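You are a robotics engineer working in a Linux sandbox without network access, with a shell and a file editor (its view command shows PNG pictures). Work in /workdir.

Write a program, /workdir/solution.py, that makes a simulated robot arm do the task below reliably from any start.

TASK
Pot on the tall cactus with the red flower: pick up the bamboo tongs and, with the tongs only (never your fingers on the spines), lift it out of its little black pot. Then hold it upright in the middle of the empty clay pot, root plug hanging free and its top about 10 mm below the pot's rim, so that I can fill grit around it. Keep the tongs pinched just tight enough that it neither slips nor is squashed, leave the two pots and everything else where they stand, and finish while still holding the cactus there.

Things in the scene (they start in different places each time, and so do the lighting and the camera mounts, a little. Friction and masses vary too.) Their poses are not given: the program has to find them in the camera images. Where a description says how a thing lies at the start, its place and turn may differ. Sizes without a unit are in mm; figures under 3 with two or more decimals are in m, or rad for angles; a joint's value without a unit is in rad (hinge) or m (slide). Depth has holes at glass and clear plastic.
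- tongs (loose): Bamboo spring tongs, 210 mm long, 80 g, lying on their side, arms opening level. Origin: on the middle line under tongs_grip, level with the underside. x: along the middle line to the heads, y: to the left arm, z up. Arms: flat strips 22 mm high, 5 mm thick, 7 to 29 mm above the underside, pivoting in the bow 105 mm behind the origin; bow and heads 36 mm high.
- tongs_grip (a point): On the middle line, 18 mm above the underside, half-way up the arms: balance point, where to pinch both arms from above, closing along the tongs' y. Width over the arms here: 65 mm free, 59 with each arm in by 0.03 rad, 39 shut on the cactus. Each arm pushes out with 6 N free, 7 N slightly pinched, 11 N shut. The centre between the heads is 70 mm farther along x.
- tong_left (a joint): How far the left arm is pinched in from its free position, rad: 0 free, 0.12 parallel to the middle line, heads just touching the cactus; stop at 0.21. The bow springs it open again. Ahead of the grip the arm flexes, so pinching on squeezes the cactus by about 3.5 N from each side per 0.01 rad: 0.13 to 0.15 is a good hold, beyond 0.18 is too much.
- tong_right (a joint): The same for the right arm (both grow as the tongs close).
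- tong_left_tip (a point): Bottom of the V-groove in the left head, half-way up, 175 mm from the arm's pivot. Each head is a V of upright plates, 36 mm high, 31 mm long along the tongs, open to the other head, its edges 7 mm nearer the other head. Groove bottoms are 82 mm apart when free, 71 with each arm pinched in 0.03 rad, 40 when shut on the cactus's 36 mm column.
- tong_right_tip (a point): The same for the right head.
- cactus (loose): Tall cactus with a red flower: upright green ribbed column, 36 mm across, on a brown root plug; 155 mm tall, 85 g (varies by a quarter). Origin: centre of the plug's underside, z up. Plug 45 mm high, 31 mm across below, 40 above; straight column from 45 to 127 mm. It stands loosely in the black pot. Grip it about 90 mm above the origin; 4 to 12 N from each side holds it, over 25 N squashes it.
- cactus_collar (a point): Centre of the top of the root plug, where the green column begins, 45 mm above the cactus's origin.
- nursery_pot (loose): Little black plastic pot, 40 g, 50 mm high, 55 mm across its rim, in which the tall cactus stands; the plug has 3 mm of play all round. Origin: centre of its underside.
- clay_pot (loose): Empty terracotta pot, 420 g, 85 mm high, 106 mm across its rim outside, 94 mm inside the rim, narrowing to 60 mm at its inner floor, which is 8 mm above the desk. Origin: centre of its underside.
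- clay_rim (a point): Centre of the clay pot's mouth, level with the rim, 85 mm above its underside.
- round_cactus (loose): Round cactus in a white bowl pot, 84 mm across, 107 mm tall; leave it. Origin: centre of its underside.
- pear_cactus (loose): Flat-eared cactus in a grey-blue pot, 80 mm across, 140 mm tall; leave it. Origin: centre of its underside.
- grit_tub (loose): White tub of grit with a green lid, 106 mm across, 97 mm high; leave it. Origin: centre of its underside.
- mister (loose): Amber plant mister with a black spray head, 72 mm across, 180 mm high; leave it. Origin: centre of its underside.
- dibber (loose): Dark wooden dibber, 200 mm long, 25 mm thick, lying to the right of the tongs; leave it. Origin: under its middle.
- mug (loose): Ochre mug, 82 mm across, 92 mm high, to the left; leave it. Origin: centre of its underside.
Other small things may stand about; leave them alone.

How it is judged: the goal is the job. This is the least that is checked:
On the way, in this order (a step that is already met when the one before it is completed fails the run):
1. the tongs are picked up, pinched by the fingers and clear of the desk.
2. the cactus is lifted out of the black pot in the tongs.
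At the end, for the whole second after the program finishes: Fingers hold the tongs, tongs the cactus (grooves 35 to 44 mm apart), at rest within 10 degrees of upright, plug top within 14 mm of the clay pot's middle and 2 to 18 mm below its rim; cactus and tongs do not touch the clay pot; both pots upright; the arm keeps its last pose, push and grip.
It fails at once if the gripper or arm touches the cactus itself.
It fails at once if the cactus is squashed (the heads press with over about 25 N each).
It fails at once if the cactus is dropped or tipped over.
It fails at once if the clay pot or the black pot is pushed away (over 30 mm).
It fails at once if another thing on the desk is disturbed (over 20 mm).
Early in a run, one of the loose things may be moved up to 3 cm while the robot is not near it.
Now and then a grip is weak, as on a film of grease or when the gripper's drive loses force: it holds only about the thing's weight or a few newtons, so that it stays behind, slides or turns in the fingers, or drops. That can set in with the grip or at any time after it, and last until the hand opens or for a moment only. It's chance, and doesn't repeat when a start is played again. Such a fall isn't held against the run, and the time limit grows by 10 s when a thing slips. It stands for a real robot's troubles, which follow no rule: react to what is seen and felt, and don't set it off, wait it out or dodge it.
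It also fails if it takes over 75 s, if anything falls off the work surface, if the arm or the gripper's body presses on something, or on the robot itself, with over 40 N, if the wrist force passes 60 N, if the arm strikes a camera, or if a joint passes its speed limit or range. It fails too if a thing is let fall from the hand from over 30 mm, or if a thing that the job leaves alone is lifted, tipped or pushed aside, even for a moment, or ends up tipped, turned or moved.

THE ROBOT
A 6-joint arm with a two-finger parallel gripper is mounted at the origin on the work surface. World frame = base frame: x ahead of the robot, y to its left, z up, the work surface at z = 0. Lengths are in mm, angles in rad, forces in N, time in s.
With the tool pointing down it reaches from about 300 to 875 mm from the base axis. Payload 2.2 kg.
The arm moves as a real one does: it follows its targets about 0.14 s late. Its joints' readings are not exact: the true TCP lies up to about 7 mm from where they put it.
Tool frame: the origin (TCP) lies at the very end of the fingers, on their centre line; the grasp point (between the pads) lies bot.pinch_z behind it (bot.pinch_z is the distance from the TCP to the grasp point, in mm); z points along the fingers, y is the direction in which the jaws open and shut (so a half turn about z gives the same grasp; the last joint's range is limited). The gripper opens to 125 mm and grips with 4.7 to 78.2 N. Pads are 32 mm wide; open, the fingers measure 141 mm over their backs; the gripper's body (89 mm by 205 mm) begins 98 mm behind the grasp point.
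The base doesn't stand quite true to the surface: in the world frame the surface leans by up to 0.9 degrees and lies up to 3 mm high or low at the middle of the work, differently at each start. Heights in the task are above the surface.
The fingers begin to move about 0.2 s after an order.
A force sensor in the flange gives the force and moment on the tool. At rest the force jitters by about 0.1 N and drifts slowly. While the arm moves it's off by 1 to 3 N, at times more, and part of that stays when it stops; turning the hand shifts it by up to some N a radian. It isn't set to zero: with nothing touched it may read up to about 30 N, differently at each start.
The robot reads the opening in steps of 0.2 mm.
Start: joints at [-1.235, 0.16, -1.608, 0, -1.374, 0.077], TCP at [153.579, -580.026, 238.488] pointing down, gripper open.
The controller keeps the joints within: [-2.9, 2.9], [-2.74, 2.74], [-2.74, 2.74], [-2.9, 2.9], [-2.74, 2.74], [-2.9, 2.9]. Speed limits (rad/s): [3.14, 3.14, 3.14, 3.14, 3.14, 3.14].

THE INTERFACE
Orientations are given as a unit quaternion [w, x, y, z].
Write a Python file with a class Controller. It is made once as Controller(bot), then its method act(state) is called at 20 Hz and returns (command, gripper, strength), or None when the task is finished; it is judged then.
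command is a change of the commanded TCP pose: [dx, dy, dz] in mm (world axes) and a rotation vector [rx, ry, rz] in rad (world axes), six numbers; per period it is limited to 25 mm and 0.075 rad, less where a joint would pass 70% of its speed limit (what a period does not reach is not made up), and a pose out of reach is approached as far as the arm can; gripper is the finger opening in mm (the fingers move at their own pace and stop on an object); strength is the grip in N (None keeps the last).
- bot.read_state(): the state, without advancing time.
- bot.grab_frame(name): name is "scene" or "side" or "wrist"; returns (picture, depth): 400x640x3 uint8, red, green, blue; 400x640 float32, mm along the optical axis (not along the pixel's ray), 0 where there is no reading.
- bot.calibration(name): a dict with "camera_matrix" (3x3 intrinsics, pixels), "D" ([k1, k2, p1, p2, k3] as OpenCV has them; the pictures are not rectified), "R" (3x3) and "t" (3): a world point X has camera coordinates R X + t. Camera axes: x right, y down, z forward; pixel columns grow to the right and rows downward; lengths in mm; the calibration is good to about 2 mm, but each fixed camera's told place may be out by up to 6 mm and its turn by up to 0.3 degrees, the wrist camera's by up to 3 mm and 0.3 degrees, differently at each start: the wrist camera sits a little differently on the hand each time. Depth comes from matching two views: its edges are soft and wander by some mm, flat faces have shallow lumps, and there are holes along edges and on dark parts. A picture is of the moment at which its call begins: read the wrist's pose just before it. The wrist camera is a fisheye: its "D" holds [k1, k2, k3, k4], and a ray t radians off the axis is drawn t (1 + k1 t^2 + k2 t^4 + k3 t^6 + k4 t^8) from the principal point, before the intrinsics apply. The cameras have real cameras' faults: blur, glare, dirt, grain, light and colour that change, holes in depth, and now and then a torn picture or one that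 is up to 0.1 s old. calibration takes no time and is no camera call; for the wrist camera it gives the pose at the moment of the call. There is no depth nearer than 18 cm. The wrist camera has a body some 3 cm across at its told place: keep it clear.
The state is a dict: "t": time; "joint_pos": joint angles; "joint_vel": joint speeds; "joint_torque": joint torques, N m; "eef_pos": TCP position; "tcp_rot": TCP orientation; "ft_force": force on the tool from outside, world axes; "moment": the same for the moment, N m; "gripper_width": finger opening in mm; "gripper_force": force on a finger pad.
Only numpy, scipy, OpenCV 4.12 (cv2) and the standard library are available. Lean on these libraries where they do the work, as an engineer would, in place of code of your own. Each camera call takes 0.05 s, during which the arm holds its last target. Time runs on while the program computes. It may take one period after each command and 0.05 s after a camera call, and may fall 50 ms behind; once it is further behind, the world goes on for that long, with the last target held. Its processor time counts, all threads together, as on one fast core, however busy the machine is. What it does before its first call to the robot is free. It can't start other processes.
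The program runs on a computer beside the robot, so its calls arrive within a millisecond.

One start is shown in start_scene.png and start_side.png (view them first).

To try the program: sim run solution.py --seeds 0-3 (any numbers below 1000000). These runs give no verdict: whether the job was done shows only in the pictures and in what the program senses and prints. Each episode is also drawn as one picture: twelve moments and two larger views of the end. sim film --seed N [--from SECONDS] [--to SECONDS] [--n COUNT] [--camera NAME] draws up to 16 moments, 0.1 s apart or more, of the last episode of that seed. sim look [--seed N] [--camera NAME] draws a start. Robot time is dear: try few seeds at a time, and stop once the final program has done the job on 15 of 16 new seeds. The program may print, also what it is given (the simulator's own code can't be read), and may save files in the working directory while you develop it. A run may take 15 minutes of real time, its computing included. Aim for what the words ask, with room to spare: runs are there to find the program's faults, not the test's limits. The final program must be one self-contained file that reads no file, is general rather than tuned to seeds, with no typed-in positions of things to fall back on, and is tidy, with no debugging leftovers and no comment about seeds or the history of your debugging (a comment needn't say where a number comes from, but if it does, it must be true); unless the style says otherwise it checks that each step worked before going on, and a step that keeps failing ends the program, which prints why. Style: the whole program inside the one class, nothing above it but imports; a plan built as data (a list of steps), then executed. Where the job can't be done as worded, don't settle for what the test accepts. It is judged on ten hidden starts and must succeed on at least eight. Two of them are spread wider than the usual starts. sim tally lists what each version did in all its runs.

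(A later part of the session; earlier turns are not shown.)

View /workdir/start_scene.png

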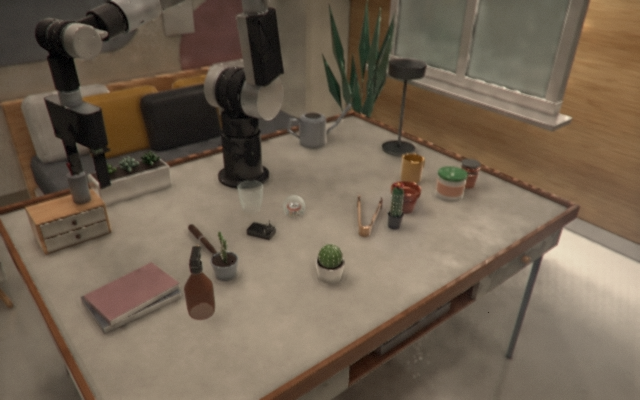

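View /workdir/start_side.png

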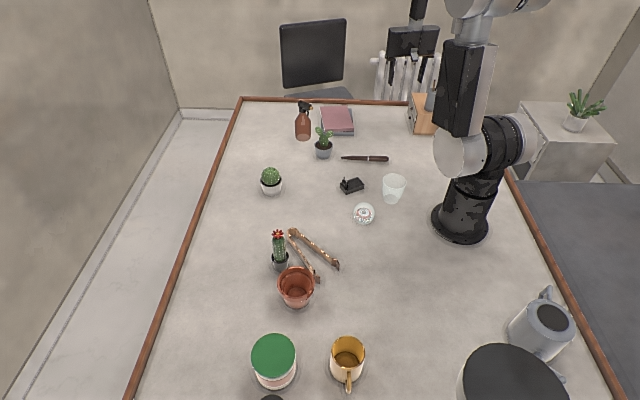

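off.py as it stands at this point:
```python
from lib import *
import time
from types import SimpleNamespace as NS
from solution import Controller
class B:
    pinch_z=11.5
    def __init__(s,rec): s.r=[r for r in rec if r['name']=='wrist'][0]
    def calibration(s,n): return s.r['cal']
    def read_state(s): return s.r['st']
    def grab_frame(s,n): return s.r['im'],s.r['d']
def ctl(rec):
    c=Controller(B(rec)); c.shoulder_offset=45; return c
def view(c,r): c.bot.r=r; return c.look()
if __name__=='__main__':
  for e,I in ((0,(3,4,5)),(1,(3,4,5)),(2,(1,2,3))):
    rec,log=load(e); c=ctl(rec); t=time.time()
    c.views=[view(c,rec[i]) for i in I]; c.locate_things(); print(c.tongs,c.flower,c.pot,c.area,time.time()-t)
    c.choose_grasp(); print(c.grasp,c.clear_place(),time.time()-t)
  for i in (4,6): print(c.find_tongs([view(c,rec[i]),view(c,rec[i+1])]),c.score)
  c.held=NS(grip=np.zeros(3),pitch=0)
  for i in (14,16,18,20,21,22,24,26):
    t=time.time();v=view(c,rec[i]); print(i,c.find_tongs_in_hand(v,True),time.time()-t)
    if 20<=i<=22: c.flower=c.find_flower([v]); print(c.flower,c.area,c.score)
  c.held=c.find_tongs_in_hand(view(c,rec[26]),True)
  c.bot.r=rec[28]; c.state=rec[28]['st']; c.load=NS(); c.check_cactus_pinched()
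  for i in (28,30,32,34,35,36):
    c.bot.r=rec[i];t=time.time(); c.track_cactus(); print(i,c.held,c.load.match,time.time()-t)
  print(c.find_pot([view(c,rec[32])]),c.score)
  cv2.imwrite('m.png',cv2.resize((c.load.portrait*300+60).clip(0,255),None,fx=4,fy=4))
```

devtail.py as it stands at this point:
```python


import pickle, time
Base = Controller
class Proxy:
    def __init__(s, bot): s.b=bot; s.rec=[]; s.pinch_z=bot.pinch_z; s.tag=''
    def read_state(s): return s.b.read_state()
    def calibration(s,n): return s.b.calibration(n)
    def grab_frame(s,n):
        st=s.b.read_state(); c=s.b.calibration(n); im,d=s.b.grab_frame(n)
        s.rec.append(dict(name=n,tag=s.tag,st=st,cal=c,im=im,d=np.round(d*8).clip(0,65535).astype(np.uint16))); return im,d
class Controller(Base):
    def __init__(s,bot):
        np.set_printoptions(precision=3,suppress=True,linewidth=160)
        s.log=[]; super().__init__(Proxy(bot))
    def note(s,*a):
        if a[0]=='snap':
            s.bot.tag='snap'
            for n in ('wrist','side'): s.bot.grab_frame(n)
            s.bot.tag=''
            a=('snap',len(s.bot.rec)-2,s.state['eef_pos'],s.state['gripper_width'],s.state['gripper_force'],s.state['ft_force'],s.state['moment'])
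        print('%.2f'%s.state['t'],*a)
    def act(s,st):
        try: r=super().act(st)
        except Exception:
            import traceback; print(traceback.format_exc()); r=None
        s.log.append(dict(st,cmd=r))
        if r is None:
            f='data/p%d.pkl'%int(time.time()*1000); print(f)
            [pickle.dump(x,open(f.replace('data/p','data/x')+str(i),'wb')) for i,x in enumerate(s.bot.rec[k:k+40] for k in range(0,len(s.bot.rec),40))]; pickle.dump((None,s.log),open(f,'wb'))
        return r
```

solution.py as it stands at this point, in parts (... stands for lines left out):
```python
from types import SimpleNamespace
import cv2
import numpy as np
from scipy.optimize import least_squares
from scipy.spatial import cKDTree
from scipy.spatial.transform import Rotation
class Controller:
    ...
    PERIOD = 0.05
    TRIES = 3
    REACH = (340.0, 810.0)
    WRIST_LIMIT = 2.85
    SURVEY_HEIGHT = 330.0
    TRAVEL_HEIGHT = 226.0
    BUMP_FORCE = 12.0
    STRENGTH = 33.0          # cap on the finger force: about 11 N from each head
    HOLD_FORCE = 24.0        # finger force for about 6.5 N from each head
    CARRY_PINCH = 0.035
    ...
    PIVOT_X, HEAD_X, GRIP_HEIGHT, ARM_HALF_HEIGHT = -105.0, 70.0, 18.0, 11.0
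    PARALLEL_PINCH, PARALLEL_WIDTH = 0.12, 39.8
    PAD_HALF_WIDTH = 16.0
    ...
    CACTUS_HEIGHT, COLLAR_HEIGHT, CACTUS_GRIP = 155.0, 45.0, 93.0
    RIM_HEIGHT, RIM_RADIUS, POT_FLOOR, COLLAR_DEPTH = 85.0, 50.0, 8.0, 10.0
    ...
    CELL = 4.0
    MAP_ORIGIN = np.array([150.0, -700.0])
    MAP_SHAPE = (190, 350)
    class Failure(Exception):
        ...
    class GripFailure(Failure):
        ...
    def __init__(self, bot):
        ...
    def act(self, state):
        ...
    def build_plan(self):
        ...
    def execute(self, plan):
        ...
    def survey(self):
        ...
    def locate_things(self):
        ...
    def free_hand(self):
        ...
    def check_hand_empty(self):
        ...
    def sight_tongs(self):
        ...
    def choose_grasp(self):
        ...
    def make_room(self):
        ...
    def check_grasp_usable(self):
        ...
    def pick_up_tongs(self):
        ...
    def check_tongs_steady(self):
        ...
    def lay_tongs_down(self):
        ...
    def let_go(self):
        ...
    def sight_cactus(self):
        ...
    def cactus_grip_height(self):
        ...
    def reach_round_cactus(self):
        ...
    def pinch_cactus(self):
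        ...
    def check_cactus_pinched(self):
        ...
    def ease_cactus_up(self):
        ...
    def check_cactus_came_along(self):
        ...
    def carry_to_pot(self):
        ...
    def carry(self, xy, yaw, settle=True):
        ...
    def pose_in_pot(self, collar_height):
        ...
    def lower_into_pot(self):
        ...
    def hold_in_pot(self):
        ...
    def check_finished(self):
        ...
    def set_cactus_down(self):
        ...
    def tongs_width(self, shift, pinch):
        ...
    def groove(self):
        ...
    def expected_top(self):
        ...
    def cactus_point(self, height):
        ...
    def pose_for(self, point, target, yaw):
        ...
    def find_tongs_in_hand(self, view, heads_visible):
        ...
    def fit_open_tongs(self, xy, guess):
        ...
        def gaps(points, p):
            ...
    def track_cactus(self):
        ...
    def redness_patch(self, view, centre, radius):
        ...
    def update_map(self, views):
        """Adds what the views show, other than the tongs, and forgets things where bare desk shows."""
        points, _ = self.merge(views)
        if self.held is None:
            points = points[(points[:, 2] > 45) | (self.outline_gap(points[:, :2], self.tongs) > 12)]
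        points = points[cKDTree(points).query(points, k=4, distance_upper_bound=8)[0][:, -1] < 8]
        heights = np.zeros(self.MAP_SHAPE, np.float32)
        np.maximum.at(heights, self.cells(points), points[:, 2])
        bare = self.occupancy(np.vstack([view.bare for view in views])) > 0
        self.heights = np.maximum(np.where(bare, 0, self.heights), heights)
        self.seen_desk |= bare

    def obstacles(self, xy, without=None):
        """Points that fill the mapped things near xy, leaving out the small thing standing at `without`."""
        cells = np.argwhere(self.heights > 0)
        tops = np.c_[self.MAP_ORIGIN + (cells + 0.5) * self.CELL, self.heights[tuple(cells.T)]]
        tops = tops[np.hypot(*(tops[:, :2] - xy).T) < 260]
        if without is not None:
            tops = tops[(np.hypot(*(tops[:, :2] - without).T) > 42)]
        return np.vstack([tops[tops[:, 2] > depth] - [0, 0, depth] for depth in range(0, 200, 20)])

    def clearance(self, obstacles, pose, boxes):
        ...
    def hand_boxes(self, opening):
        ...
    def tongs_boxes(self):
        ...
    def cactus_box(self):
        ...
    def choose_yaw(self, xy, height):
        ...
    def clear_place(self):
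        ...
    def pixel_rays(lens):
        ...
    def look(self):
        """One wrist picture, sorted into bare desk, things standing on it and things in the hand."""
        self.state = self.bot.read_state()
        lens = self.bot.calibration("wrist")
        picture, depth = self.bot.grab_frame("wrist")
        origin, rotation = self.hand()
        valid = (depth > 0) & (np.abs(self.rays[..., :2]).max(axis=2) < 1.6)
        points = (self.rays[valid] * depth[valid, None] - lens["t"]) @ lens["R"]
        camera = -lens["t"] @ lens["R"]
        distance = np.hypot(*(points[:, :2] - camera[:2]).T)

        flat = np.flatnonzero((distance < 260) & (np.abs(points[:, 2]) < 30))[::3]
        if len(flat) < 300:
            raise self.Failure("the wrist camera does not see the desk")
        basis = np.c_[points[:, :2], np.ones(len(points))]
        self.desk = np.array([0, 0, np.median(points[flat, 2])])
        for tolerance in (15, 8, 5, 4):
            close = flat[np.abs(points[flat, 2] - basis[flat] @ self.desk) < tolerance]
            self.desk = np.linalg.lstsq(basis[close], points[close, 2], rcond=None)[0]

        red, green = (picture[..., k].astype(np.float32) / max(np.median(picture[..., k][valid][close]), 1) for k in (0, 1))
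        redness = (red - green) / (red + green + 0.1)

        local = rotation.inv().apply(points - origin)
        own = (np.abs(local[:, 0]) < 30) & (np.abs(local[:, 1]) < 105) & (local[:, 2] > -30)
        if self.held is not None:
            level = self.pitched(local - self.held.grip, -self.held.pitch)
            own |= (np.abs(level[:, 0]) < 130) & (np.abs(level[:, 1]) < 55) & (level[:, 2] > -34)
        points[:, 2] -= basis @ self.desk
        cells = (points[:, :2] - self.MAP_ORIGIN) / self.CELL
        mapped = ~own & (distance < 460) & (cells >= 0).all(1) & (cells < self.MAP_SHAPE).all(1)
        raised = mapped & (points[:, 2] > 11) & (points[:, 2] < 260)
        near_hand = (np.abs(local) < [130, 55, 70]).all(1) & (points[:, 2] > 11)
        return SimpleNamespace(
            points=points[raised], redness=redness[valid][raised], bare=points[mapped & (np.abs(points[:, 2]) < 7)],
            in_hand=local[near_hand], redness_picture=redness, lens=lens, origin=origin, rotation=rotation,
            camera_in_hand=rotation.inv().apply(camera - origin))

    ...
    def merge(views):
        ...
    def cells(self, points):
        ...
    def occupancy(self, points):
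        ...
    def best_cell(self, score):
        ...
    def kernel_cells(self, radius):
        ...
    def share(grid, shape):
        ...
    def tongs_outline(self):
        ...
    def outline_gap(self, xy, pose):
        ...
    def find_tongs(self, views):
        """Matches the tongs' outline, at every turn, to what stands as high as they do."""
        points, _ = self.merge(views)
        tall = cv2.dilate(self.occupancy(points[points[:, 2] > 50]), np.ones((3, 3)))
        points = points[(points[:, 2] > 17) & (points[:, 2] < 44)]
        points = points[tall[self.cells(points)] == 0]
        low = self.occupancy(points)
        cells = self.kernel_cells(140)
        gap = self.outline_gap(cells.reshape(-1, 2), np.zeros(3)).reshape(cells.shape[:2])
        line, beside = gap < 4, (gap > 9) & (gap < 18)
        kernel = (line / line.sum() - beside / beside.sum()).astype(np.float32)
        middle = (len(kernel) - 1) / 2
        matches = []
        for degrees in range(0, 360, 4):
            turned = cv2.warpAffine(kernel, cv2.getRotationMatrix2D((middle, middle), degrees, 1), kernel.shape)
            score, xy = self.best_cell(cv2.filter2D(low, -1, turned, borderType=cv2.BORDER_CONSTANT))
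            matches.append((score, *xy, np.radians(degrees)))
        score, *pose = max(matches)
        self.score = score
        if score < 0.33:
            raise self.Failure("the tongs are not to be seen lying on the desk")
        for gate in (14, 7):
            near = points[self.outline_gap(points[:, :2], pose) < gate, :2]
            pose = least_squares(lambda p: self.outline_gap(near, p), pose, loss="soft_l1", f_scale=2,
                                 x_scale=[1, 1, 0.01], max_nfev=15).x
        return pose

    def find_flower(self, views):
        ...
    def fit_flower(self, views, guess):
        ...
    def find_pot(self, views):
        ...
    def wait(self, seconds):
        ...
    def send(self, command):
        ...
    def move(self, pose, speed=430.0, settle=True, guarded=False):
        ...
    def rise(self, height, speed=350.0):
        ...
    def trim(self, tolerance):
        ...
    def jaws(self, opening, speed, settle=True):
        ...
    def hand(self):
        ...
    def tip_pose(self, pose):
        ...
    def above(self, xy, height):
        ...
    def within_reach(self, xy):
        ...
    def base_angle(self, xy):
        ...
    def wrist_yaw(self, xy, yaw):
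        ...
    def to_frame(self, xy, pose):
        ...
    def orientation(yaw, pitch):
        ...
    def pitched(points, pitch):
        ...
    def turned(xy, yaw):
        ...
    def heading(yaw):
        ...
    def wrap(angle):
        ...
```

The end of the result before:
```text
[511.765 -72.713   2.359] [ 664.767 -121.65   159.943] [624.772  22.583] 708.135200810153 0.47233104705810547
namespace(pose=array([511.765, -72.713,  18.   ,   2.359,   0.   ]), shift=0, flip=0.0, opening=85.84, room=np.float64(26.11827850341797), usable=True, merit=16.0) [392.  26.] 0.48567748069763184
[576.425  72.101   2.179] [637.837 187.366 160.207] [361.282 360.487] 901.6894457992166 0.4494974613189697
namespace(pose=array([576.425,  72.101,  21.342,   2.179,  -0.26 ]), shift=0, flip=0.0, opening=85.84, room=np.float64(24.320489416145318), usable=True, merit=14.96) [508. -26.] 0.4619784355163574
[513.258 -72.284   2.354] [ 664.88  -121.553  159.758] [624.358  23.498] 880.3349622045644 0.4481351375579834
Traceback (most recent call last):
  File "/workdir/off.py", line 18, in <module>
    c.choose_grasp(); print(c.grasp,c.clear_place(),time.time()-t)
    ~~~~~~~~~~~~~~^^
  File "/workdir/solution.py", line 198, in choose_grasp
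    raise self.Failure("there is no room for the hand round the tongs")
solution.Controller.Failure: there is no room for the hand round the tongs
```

```bash
cd /workdir; python3 - <<'E'
from off import *
o=[]
for e,I in ((0,(3,4,5)),(1,(3,4,5)),(2,(1,2,3))):
    rec,log=load(e); c=ctl(rec)
    c.views=[view(c,rec[i]) for i in I]; c.locate_things()
    dm=cv2.applyColorMap(np.clip(c.heights/180*255,0,255).astype(np.uint8),cv2.COLORMAP_TURBO);dm[(c.heights==0)&~c.seen_desk]=0;o.append(dm[::-1,::-1])
    print([rec[i]['st']['eef_pos'] for i in I],[np.abs(rec[i]['st']['joint_vel']).max() for i in I],[v.points.shape for v in c.views])
cv2.imwrite('m.png',cv2.resize(np.vstack(o),None,fx=3,fy=3,interpolation=0))
E
```

View /workdir/m.png

```text
[array([ 480.359, -205.651,  335.69 ]), array([481.017,  -5.37 , 336.167]), array([480.516, 194.04 , 335.43 ])] [np.float64(0.0014628012850629439), np.float64(0.0033793685486128784), np.float64(0.003432433387217306)] [(2502, 3), (2313, 3), (2343, 3)]
[array([ 479.054, -201.469,  334.073]), array([479.71 ,  -1.207, 334.51 ]), array([479.168, 198.315, 333.766])] [np.float64(0.003239611988350043), np.float64(0.002497016506057338), np.float64(0.006498531487471332)] [(2324, 3), (2356, 3), (2069, 3)]
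[array([ 382.653, -327.149,  325.651]), array([494.55 , -80.404, 325.635]), array([461.22 , 188.92 , 325.704])] [np.float64(0.009255100177377584), np.float64(0.004518555422922146), np.float64(0.004370081726283151)] [(3021, 3), (2385, 3), (2418, 3)]
```

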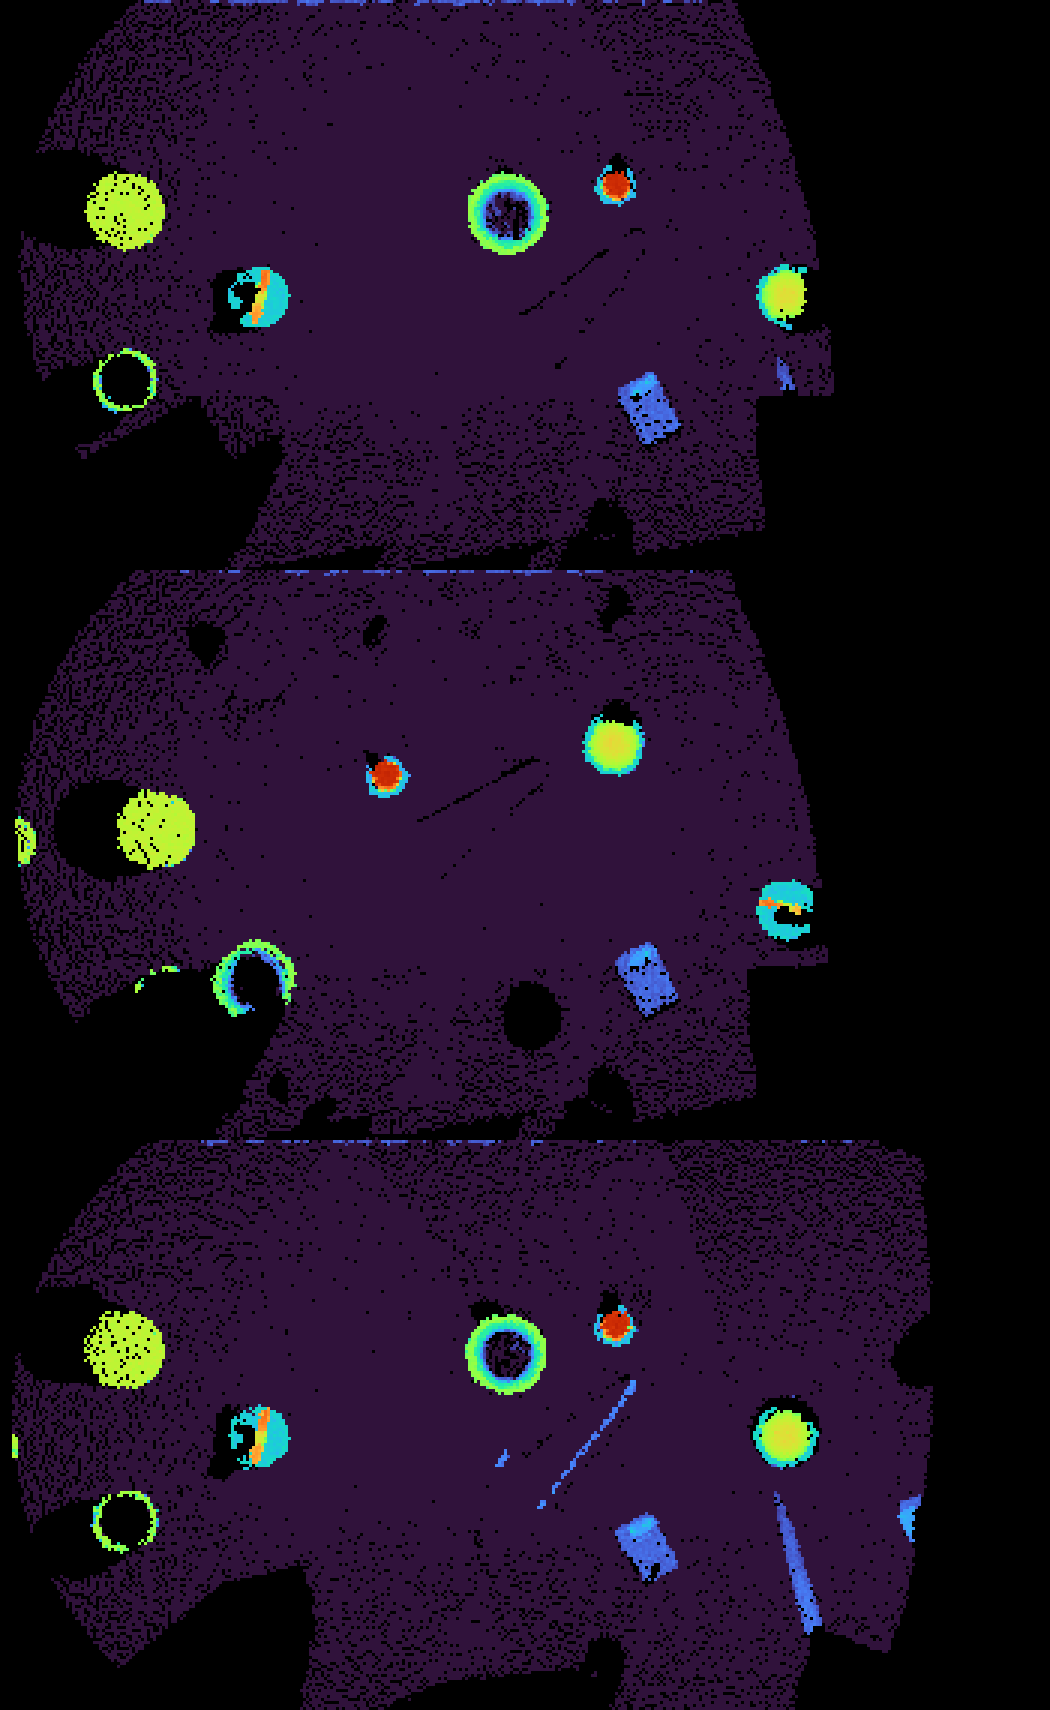

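```bash
cd /workdir; python3 - <<'E'
s=open('solution.py').read()
a=s.index('        points, _ = self.merge(views)\n        if self.held is None:'); b=s.index('    def obstacles(')
s=s[:a]+'''        for view in views:
            points = view.points
            points = points[cKDTree(points).query(points, k=3, distance_upper_bound=8)[0][:, -1] < 8]
            bare = cv2.morphologyEx(self.occupancy(view.bare), cv2.MORPH_CLOSE, np.ones((2, 2))) > 0
            self.heights[bare] = 0
            self.seen_desk |= bare
            np.maximum.at(self.heights, self.cells(points), points[:, 2])
        if self.held is None:
            cells = np.argwhere((self.heights > 0) & (self.heights < 45))
            on_tongs = self.outline_gap(self.MAP_ORIGIN + (cells + 0.5) * self.CELL, self.tongs) < 12
            self.heights[tuple(cells[on_tongs].T)] = 0

'''+s[b:]
s=s.replace("bare = cv2.morphologyEx(self.occupancy(view.bare), cv2.MORPH_CLOSE, np.ones((2, 2))) > 0","bare = self.occupancy(view.bare) > 0")
open('solution.py','w').write(s)
E
python3 off.py
```

```text
[511.765 -72.713   2.359] [ 664.767 -121.65   159.943] [624.772  22.583] 708.135200810153 0.4739258289337158
namespace(pose=array([511.765, -72.713,  18.   ,   2.359,   0.   ]), shift=0, flip=0.0, opening=85.84, room=np.float64(26.38495635986328), usable=True, merit=16.0) [392.  26.] 0.4866669178009033
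[576.425  72.101   2.179] [637.837 187.366 160.207] [361.282 360.487] 901.6894457992166 0.4851384162902832
namespace(pose=array([576.425,  72.101,  21.342,   2.179,  -0.26 ]), shift=0, flip=0.0, opening=85.84, room=np.float64(24.320489416145318), usable=True, merit=14.96) [508. -26.] 0.4981398582458496
[513.258 -72.284   2.354] [ 664.88  -121.553  159.758] [624.358  23.498] 880.3349622045644 0.4611058235168457
namespace(pose=array([513.258, -72.284,  18.   ,   2.354,   0.   ]), shift=0, flip=0.0, opening=85.84, room=np.float64(25.143607546935584), usable=True, merit=16.0) [404.  22.] 0.47512006759643555
[514.52  -74.633   2.36 ] 0.78525907
[514.805 -74.296   2.359] 0.82954216
14 namespace(grip=array([-1.211, -0.231, -0.109]), pitch=np.float64(-0.011593450342624555)) 0.07299304008483887
16 namespace(grip=array([-1.208, -0.273, -0.188]), pitch=np.float64(-0.0189833587259826)) 0.07560849189758301
18 namespace(grip=array([-1.052, -0.171, -0.245]), pitch=np.float64(-0.019028984864915856)) 0.07079577445983887
20 namespace(grip=array([-0.925, -0.097, -0.249]), pitch=np.float64(-0.02014196528217365)) 0.07474231719970703
[ 667.643 -124.784  160.215] 769.7881283585448 0.6296294
21 namespace(grip=array([-0.944, -0.165, -0.221]), pitch=np.float64(-0.019397429737254782)) 0.06927990913391113
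[ 667.968 -124.965  160.671] 772.2659912842792 0.60493803
22 namespace(grip=array([-1.242, -0.156, -0.21 ]), pitch=np.float64(-0.01718078019529391)) 0.07272124290466309
[ 668.579 -125.315  160.042] 773.3956506235991 0.6543207
24 namespace(grip=array([-1.111, -0.295, -0.268]), pitch=np.float64(-0.021871260280642537)) 0.06919407844543457
26 namespace(grip=array([-1.07 , -0.225, -0.237]), pitch=np.float64(-0.0189636300384147)) 0.06369161605834961
Traceback (most recent call last):
  File "/workdir/off.py", line 27, in <module>
    c.bot.r=rec[i];t=time.time(); c.track_cactus(); print(i,c.held,c.load.match,time.time()-t)
                                  ~~~~~~~~~~~~~~^^
  File "/workdir/solution.py", line 460, in track_cactus
    scores = cv2.matchTemplate(self.redness_patch(view, centre, 34), self.load.portrait,
cv2.error: OpenCV(4.12.0) /io/opencv/modules/imgproc/src/templmatch.cpp:1168: error: (-215:Assertion failed) (depth == CV_8U || depth == CV_32F) && type == _templ.type() && _img.dims() <= 2 in function 'matchTemplate'
```

```bash
cd /workdir; sed -i 's/        redness = (red - green) \/ (red + green + 0.1)/        redness = ((red - green) \/ (red + green + 0.1)).astype(np.float32)/' solution.py; python3 off.py | tail -8
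cat > devtail.py <<'E'


import pickle, time
Base = Controller
class Proxy:
    def __init__(s, bot): s.b=bot; s.rec=[]; s.pinch_z=bot.pinch_z; s.tag=''
    def read_state(s): return s.b.read_state()
    def calibration(s,n): return s.b.calibration(n)
    def grab_frame(s,n):
        st=s.b.read_state(); c=s.b.calibration(n); im,d=s.b.grab_frame(n)
        s.rec.append(dict(name=n,tag=s.tag,st=st,cal=c,im=im,d=(d*8).clip(0,65535).astype(np.uint16))); return im,d
class Controller(Base):
    def __init__(s,bot):
        np.set_printoptions(precision=1,suppress=True,linewidth=200)
        s.log=[]; s.buf=[]; super().__init__(Proxy(bot))
    def build_plan(s):
        plan=super().build_plan()
        def wrap(st):
            a,c=st.action,st.check
            def act():
                s.bot.tag=st.name; yield from a()
            def chk():
                try: c()
                finally:
                    if s.buf or 1: print('%.1f'%s.state['t'],'#%d'%len(s.bot.rec),st.name[:22],'|',' '.join(s.buf)); s.buf=[]
            st.action,st.check=act,chk
        for st in plan: wrap(st)
        return plan
    def find_tongs(s,v):
        r=super().find_tongs(v); s.buf.append('T%s %.2f s%.2f'%(r[:2],r[2],s.score)); return r
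    def find_pot(s,v):
        r=super().find_pot(v); s.buf.append('P%s s%.2f'%(r,s.score)); return r
    def fit_flower(s,v,g):
        r=super().fit_flower(v,g); s.buf.append('F%s s%.2f a%d'%(r,s.score,s.area)); return r
    def choose_grasp(s):
        super().choose_grasp(); g=s.grasp; s.buf.append('G sh%d lean%.2f flip%.1f room%.0f'%(g.shift,g.pose[4],g.flip,g.room))
    def choose_yaw(s,*a):
        r=super().choose_yaw(*a); s.buf.append('yaw%.2f'%r); return r
    def find_tongs_in_hand(s,*a,**k):
        r=super().find_tongs_in_hand(*a,**k); s.buf.append('H%s %.3f w%.1f f%.1f'%(r.grip,r.pitch,s.state['gripper_width'],s.state['gripper_force'])); return r
    def track_cactus(s):
        super().track_cactus(); s.buf.append('C %.2f drop%d %s z%.0f'%(*s.load.match,s.goal[2]-s.above(s.goal,0)[2]))
    def act(s,st):
        try: r=super().act(st)
        except Exception:
            import traceback; print(traceback.format_exc()); r=None
        s.log.append(dict(st,cmd=r))
        if r is None:
            s.bot.tag='end'
            for n in ('side','scene'): s.bot.grab_frame(n)
            f='data/p%d.pkl'%int(time.time()*1000); print(f,'max|q6| %.2f'%max(abs(x['joint_pos'][5]) for x in s.log))
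            for i,k in enumerate(range(0,len(s.bot.rec),40)): pickle.dump(s.bot.rec[k:k+40],open(f.replace('data/p','data/x')+str(i),'wb'))
            pickle.dump((None,s.log),open(f,'wb'))
        return r
E
df -h /workdir | tail -1
```

```text
26 namespace(grip=array([-1.07 , -0.225, -0.237]), pitch=np.float64(-0.0189636300384147)) 0.06624412536621094
28 namespace(grip=array([-1.071, -0.225, -0.216]), pitch=np.float64(-0.01571460617103436)) (0.9999951720237732, np.float64(0.0), array([0., 0.])) 0.11722469329833984
30 namespace(grip=array([-1.073, -0.225, -0.127]), pitch=np.float64(-0.009413265252602167)) (0.9724133610725403, np.float64(0.0), array([0., 0.])) 0.11429619789123535
32 namespace(grip=array([-1.074, -0.225, -0.115]), pitch=np.float64(-0.0033065018738372676)) (0.9691810011863708, np.float64(0.0), array([-0.5,  0. ])) 0.10814690589904785
34 namespace(grip=array([-1.075, -0.225,  0.059]), pitch=np.float64(-0.005863871248068546)) (0.9623627662658691, np.float64(0.0), array([0., 0.])) 0.11215090751647949
35 namespace(grip=array([-1.075, -0.225,  0.057]), pitch=np.float64(-0.009009250765789737)) (0.9658459424972534, np.float64(0.0), array([0., 0.])) 0.11322855949401855
36 namespace(grip=array([-1.073, -0.225, -0.166]), pitch=np.float64(-0.011415345789715679)) (0.953205943107605, np.float64(0.0), array([0., 0.])) 0.11163139343261719
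[626.827  19.968] 0.75641024
/dev/vda        252G  2.3G   79G   3% /
[ WARN:0@4.297] global loadsave.cpp:1063 imwrite_ Unsupported depth image for selected encoder is fallbacked to CV_8U.
```

```bash
cd /workdir; cat solution.py devtail.py > dev.py; sim run dev.py --seeds 1-4
```

```text
seed 1: ran (28.02 s, 1.48 s of it while the program computed)
  peaks (forces smoothed over 0.04 s; joint_speed as a share of its limit): {'wrist_N': 3.22, 'joint_speed': 0.49}
  printed:
    5.7 #4 survey the desk | T[577.2  69.3] 2.17 s0.58 F[638.4 185.5 160.1] s0.74 a908 P[361.2 358.7] s0.53
    5.7 #4 free the hand | 
    10.0 #8 sight the tongs | T[579.2  65.7] 2.18 s0.75 T[578.2  65.8] 2.18 s0.81 G sh0 lean-0.26 flip0.0 room25
    10.0 #8 make room for the gras | 
    14.2 #9 pick up the tongs | H[-1.7  2.1 -2.5] 0.234 w60.5 f6.2
    17.4 #14 sight the cactus | yaw2.18 F[639.  180.7 160.5] s0.74 a853 yaw2.63 F[639.7 180.6 160.7] s0.74 a906 H[-1.7  2.1 -2.9] 0.242 w60.5 f6.2
    19.2 #15 reach round the cactus | H[-1.5  2.  -2.9] 0.235 w60.5 f6.2
    21.0 #16 pinch the cactus | H[-1.5  2.  -2.5] 0.256 w35.9 f23.5
    21.8 #17 ease the cactus up | H[-1.5  2.  -2.5] 0.256 w35.9 f23.3 C 0.99 drop0 [0.5 0. ] z115
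    24.3 #20 carry it to the clay p | yaw2.63 P[366.5 354.1] s0.47 H[-1.5  2.  -2.5] 0.256 w35.9 f23.3 C 0.78 drop2 [ 0.5 -0.2] z206
    26.1 #21 lower it into the clay | H[-1.5  2.  -2.5] 0.256 w35.9 f23.3 C 0.80 drop0 [1. 0.] z127
    26.5 #22 hold it there | H[-1.5  2.  -2.5] 0.259 w35.9 f23.3 C 0.79 drop2 [ 0.5 -0.2] z127
    26.5 s: holding the cactus in the clay pot.
    data/p1799224127630.pkl max|q6| 2.47
seed 2: ran (33.33 s, 1.48 s of it while the program computed)
  peaks (forces smoothed over 0.04 s; joint_speed as a share of its limit): {'wrist_N': 3.47, 'joint_speed': 0.5}
  printed:
    5.8 #4 survey the desk | T[555.5  30.7] 2.25 s0.63 F[ 564.2 -231.2  160.4] s0.63 a795 P[384.8 284.9] s0.66
    5.8 #4 free the hand | 
    10.1 #8 sight the tongs | T[560.3  31.3] 2.26 s0.76 T[560.   30.5] 2.25 s0.81 G sh0 lean0.00 flip0.0 room25
    10.1 #8 make room for the gras | 
    13.9 #9 pick up the tongs | H[-1.3 -0.  -0.3] -0.018 w60.5 f6.2
    20.9 #14 sight the cactus | yaw2.25 F[ 569.7 -233.5  160.3] s0.62 a816 yaw-1.35 F[ 568.1 -232.1  160.4] s0.62 a947 H[-1.3  0.  -0.3] -0.017 w60.5 f6.2
    22.7 #15 reach round the cactus | H[-1.1 -0.  -0.2] -0.019 w60.5 f6.2
    24.4 #16 pinch the cactus | H[-1.1 -0.  -0.3] -0.013 w36.1 f23.8
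    25.2 #17 ease the cactus up | H[-1.1 -0.  -0.3] -0.010 w36.1 f23.4 C 0.99 drop0 [0. 0.] z110
    29.4 #20 carry it to the clay p | yaw-0.75 P[386.8 286.9] s0.92 H[-1.1 -0.  -0.2] -0.006 w36.1 f23.4 C 0.91 drop0 [-0.5  0. ] z213
    31.4 #21 lower it into the clay | H[-1.1 -0.  -0.2] -0.009 w36.1 f23.4 C 0.80 drop0 [0. 0.] z123
    31.8 #22 hold it there | H[-1.1 -0.  -0.3] -0.004 w36.1 f23.4 C 0.79 drop0 [-0.5  0. ] z123
    31.8 s: holding the cactus in the clay pot.
    data/p1799224132082.pkl max|q6| 2.64
seed 3: ran (30.11 s, 1.46 s of it while the program computed)
  peaks (forces smoothed over 0.04 s; joint_speed as a share of its limit): {'wrist_N': 3.54, 'joint_speed': 0.5}
  printed:
    5.8 #4 survey the desk | T[535.5  -1.4] 2.47 s0.81 F[ 541.1 -207.5  159.8] s0.69 a759 P[590.9 259.3] s0.81
    5.8 #4 free the hand | 
    10.3 #8 sight the tongs | T[537.6  -3.7] 2.48 s0.70 T[536.2  -3.3] 2.48 s0.74 G sh0 lean0.00 flip0.0 room19
    10.3 #8 make room for the gras | 
    14.1 #9 pick up the tongs | H[-2.3  0.4 -0.4] -0.007 w60.5 f6.2
    17.3 #14 sight the cactus | yaw2.18 F[ 540.6 -209.5  159.9] s0.75 a806 yaw2.18 F[ 540.8 -209.5  160. ] s0.75 a824 H[-2.3  0.4 -0.4] -0.004 w60.5 f6.2
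    19.1 #15 reach round the cactus | H[-2.3  0.4 -0.4] -0.003 w60.5 f6.2
    20.9 #16 pinch the cactus | H[-2.3  0.4 -0.3] 0.004 w35.9 f23.4
    21.7 #17 ease the cactus up | H[-2.3  0.4 -0.3] 0.006 w35.9 f22.9 C 0.99 drop0 [0. 0.] z111
    25.6 #20 carry it to the clay p | yaw2.63 P[592.9 258. ] s0.87 H[-2.3  0.4 -0.3] 0.007 w35.9 f22.9 C 0.98 drop0 [0. 0.] z259
    28.2 #21 lower it into the clay | H[-2.3  0.4 -0.3] 0.006 w35.9 f22.9 C 0.88 drop0 [0. 0.] z124
    28.6 #22 hold it there | H[-2.3  0.4 -0.3] 0.002 w35.9 f22.9 C 0.87 drop0 [0.5 0. ] z124
    28.6 s: holding the cactus in the clay pot.
    data/p1799224128993.pkl max|q6| 2.56
seed 4: ran (39.28 s, 2.28 s of it while the program computed)
  peaks (forces smoothed over 0.04 s; joint_speed as a share of its limit): {'wrist_N': 3.41, 'joint_speed': 0.55}
  printed:
    5.5 #4 survey the desk | T[ 584.2 -104.5] 2.23 s0.82 F[647.5 222.4 160.1] s0.74 a822 P[454.  429.8] s0.77
    5.5 #4 free the hand | 
    9.8 #8 sight the tongs | T[ 603.  -116.9] 2.24 s0.80 T[ 602.1 -116.5] 2.24 s0.81 G sh10 lean0.26 flip0.0 room21
    22.0 #13 make room for the gras | T[526.  -47.5] 1.58 s0.66 T[525.3 -47.3] 1.58 s0.73 G sh0 lean0.00 flip0.0 room66
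    25.8 #14 pick up the tongs | H[ 0.   0.2 -0.2] -0.003 w60.5 f6.2
    28.7 #19 sight the cactus | yaw1.58 F[646.8 223.  160.4] s0.72 a766 yaw1.58 F[647.5 223.2 160.6] s0.72 a845 H[-0.1  0.3 -0.2] -0.007 w60.5 f6.2
    30.6 #20 reach round the cactus | H[ 0.3  0.3 -0.2] -0.005 w60.5 f6.2
    32.4 #21 pinch the cactus | H[ 0.3  0.3 -0.1] 0.011 w35.6 f24.0
    33.1 #22 ease the cactus up | H[ 0.3  0.3 -0.2] 0.012 w35.6 f23.9 C 0.99 drop0 [0. 0.] z110
    35.4 #25 carry it to the clay p | yaw1.58 P[455.1 430. ] s0.86 H[0.3 0.3 0.1] 0.011 w35.6 f23.9 C 0.98 drop0 [0.5 0. ] z201
    37.3 #26 lower it into the clay | H[ 0.3  0.3 -0.1] 0.019 w35.6 f23.9 C 0.81 drop0 [-0.5  0. ] z121
    37.8 #27 hold it there | H[ 0.3  0.3 -0.1] 0.007 w35.6 f23.9 C 0.82 drop2 [ 0.3 -0.3] z121
    37.8 s: holding the cactus in the clay pot.
    data/p1799224140832.pkl max|q6| 2.36
seed 1 drawn, picture: /workdir/pics/film_7_1.png
seed 2 drawn, picture: /workdir/pics/film_7_2.png
seed 3 drawn, picture: /workdir/pics/film_7_3.png
seed 4 drawn, picture: /workdir/pics/film_7_4.png
4 run
```

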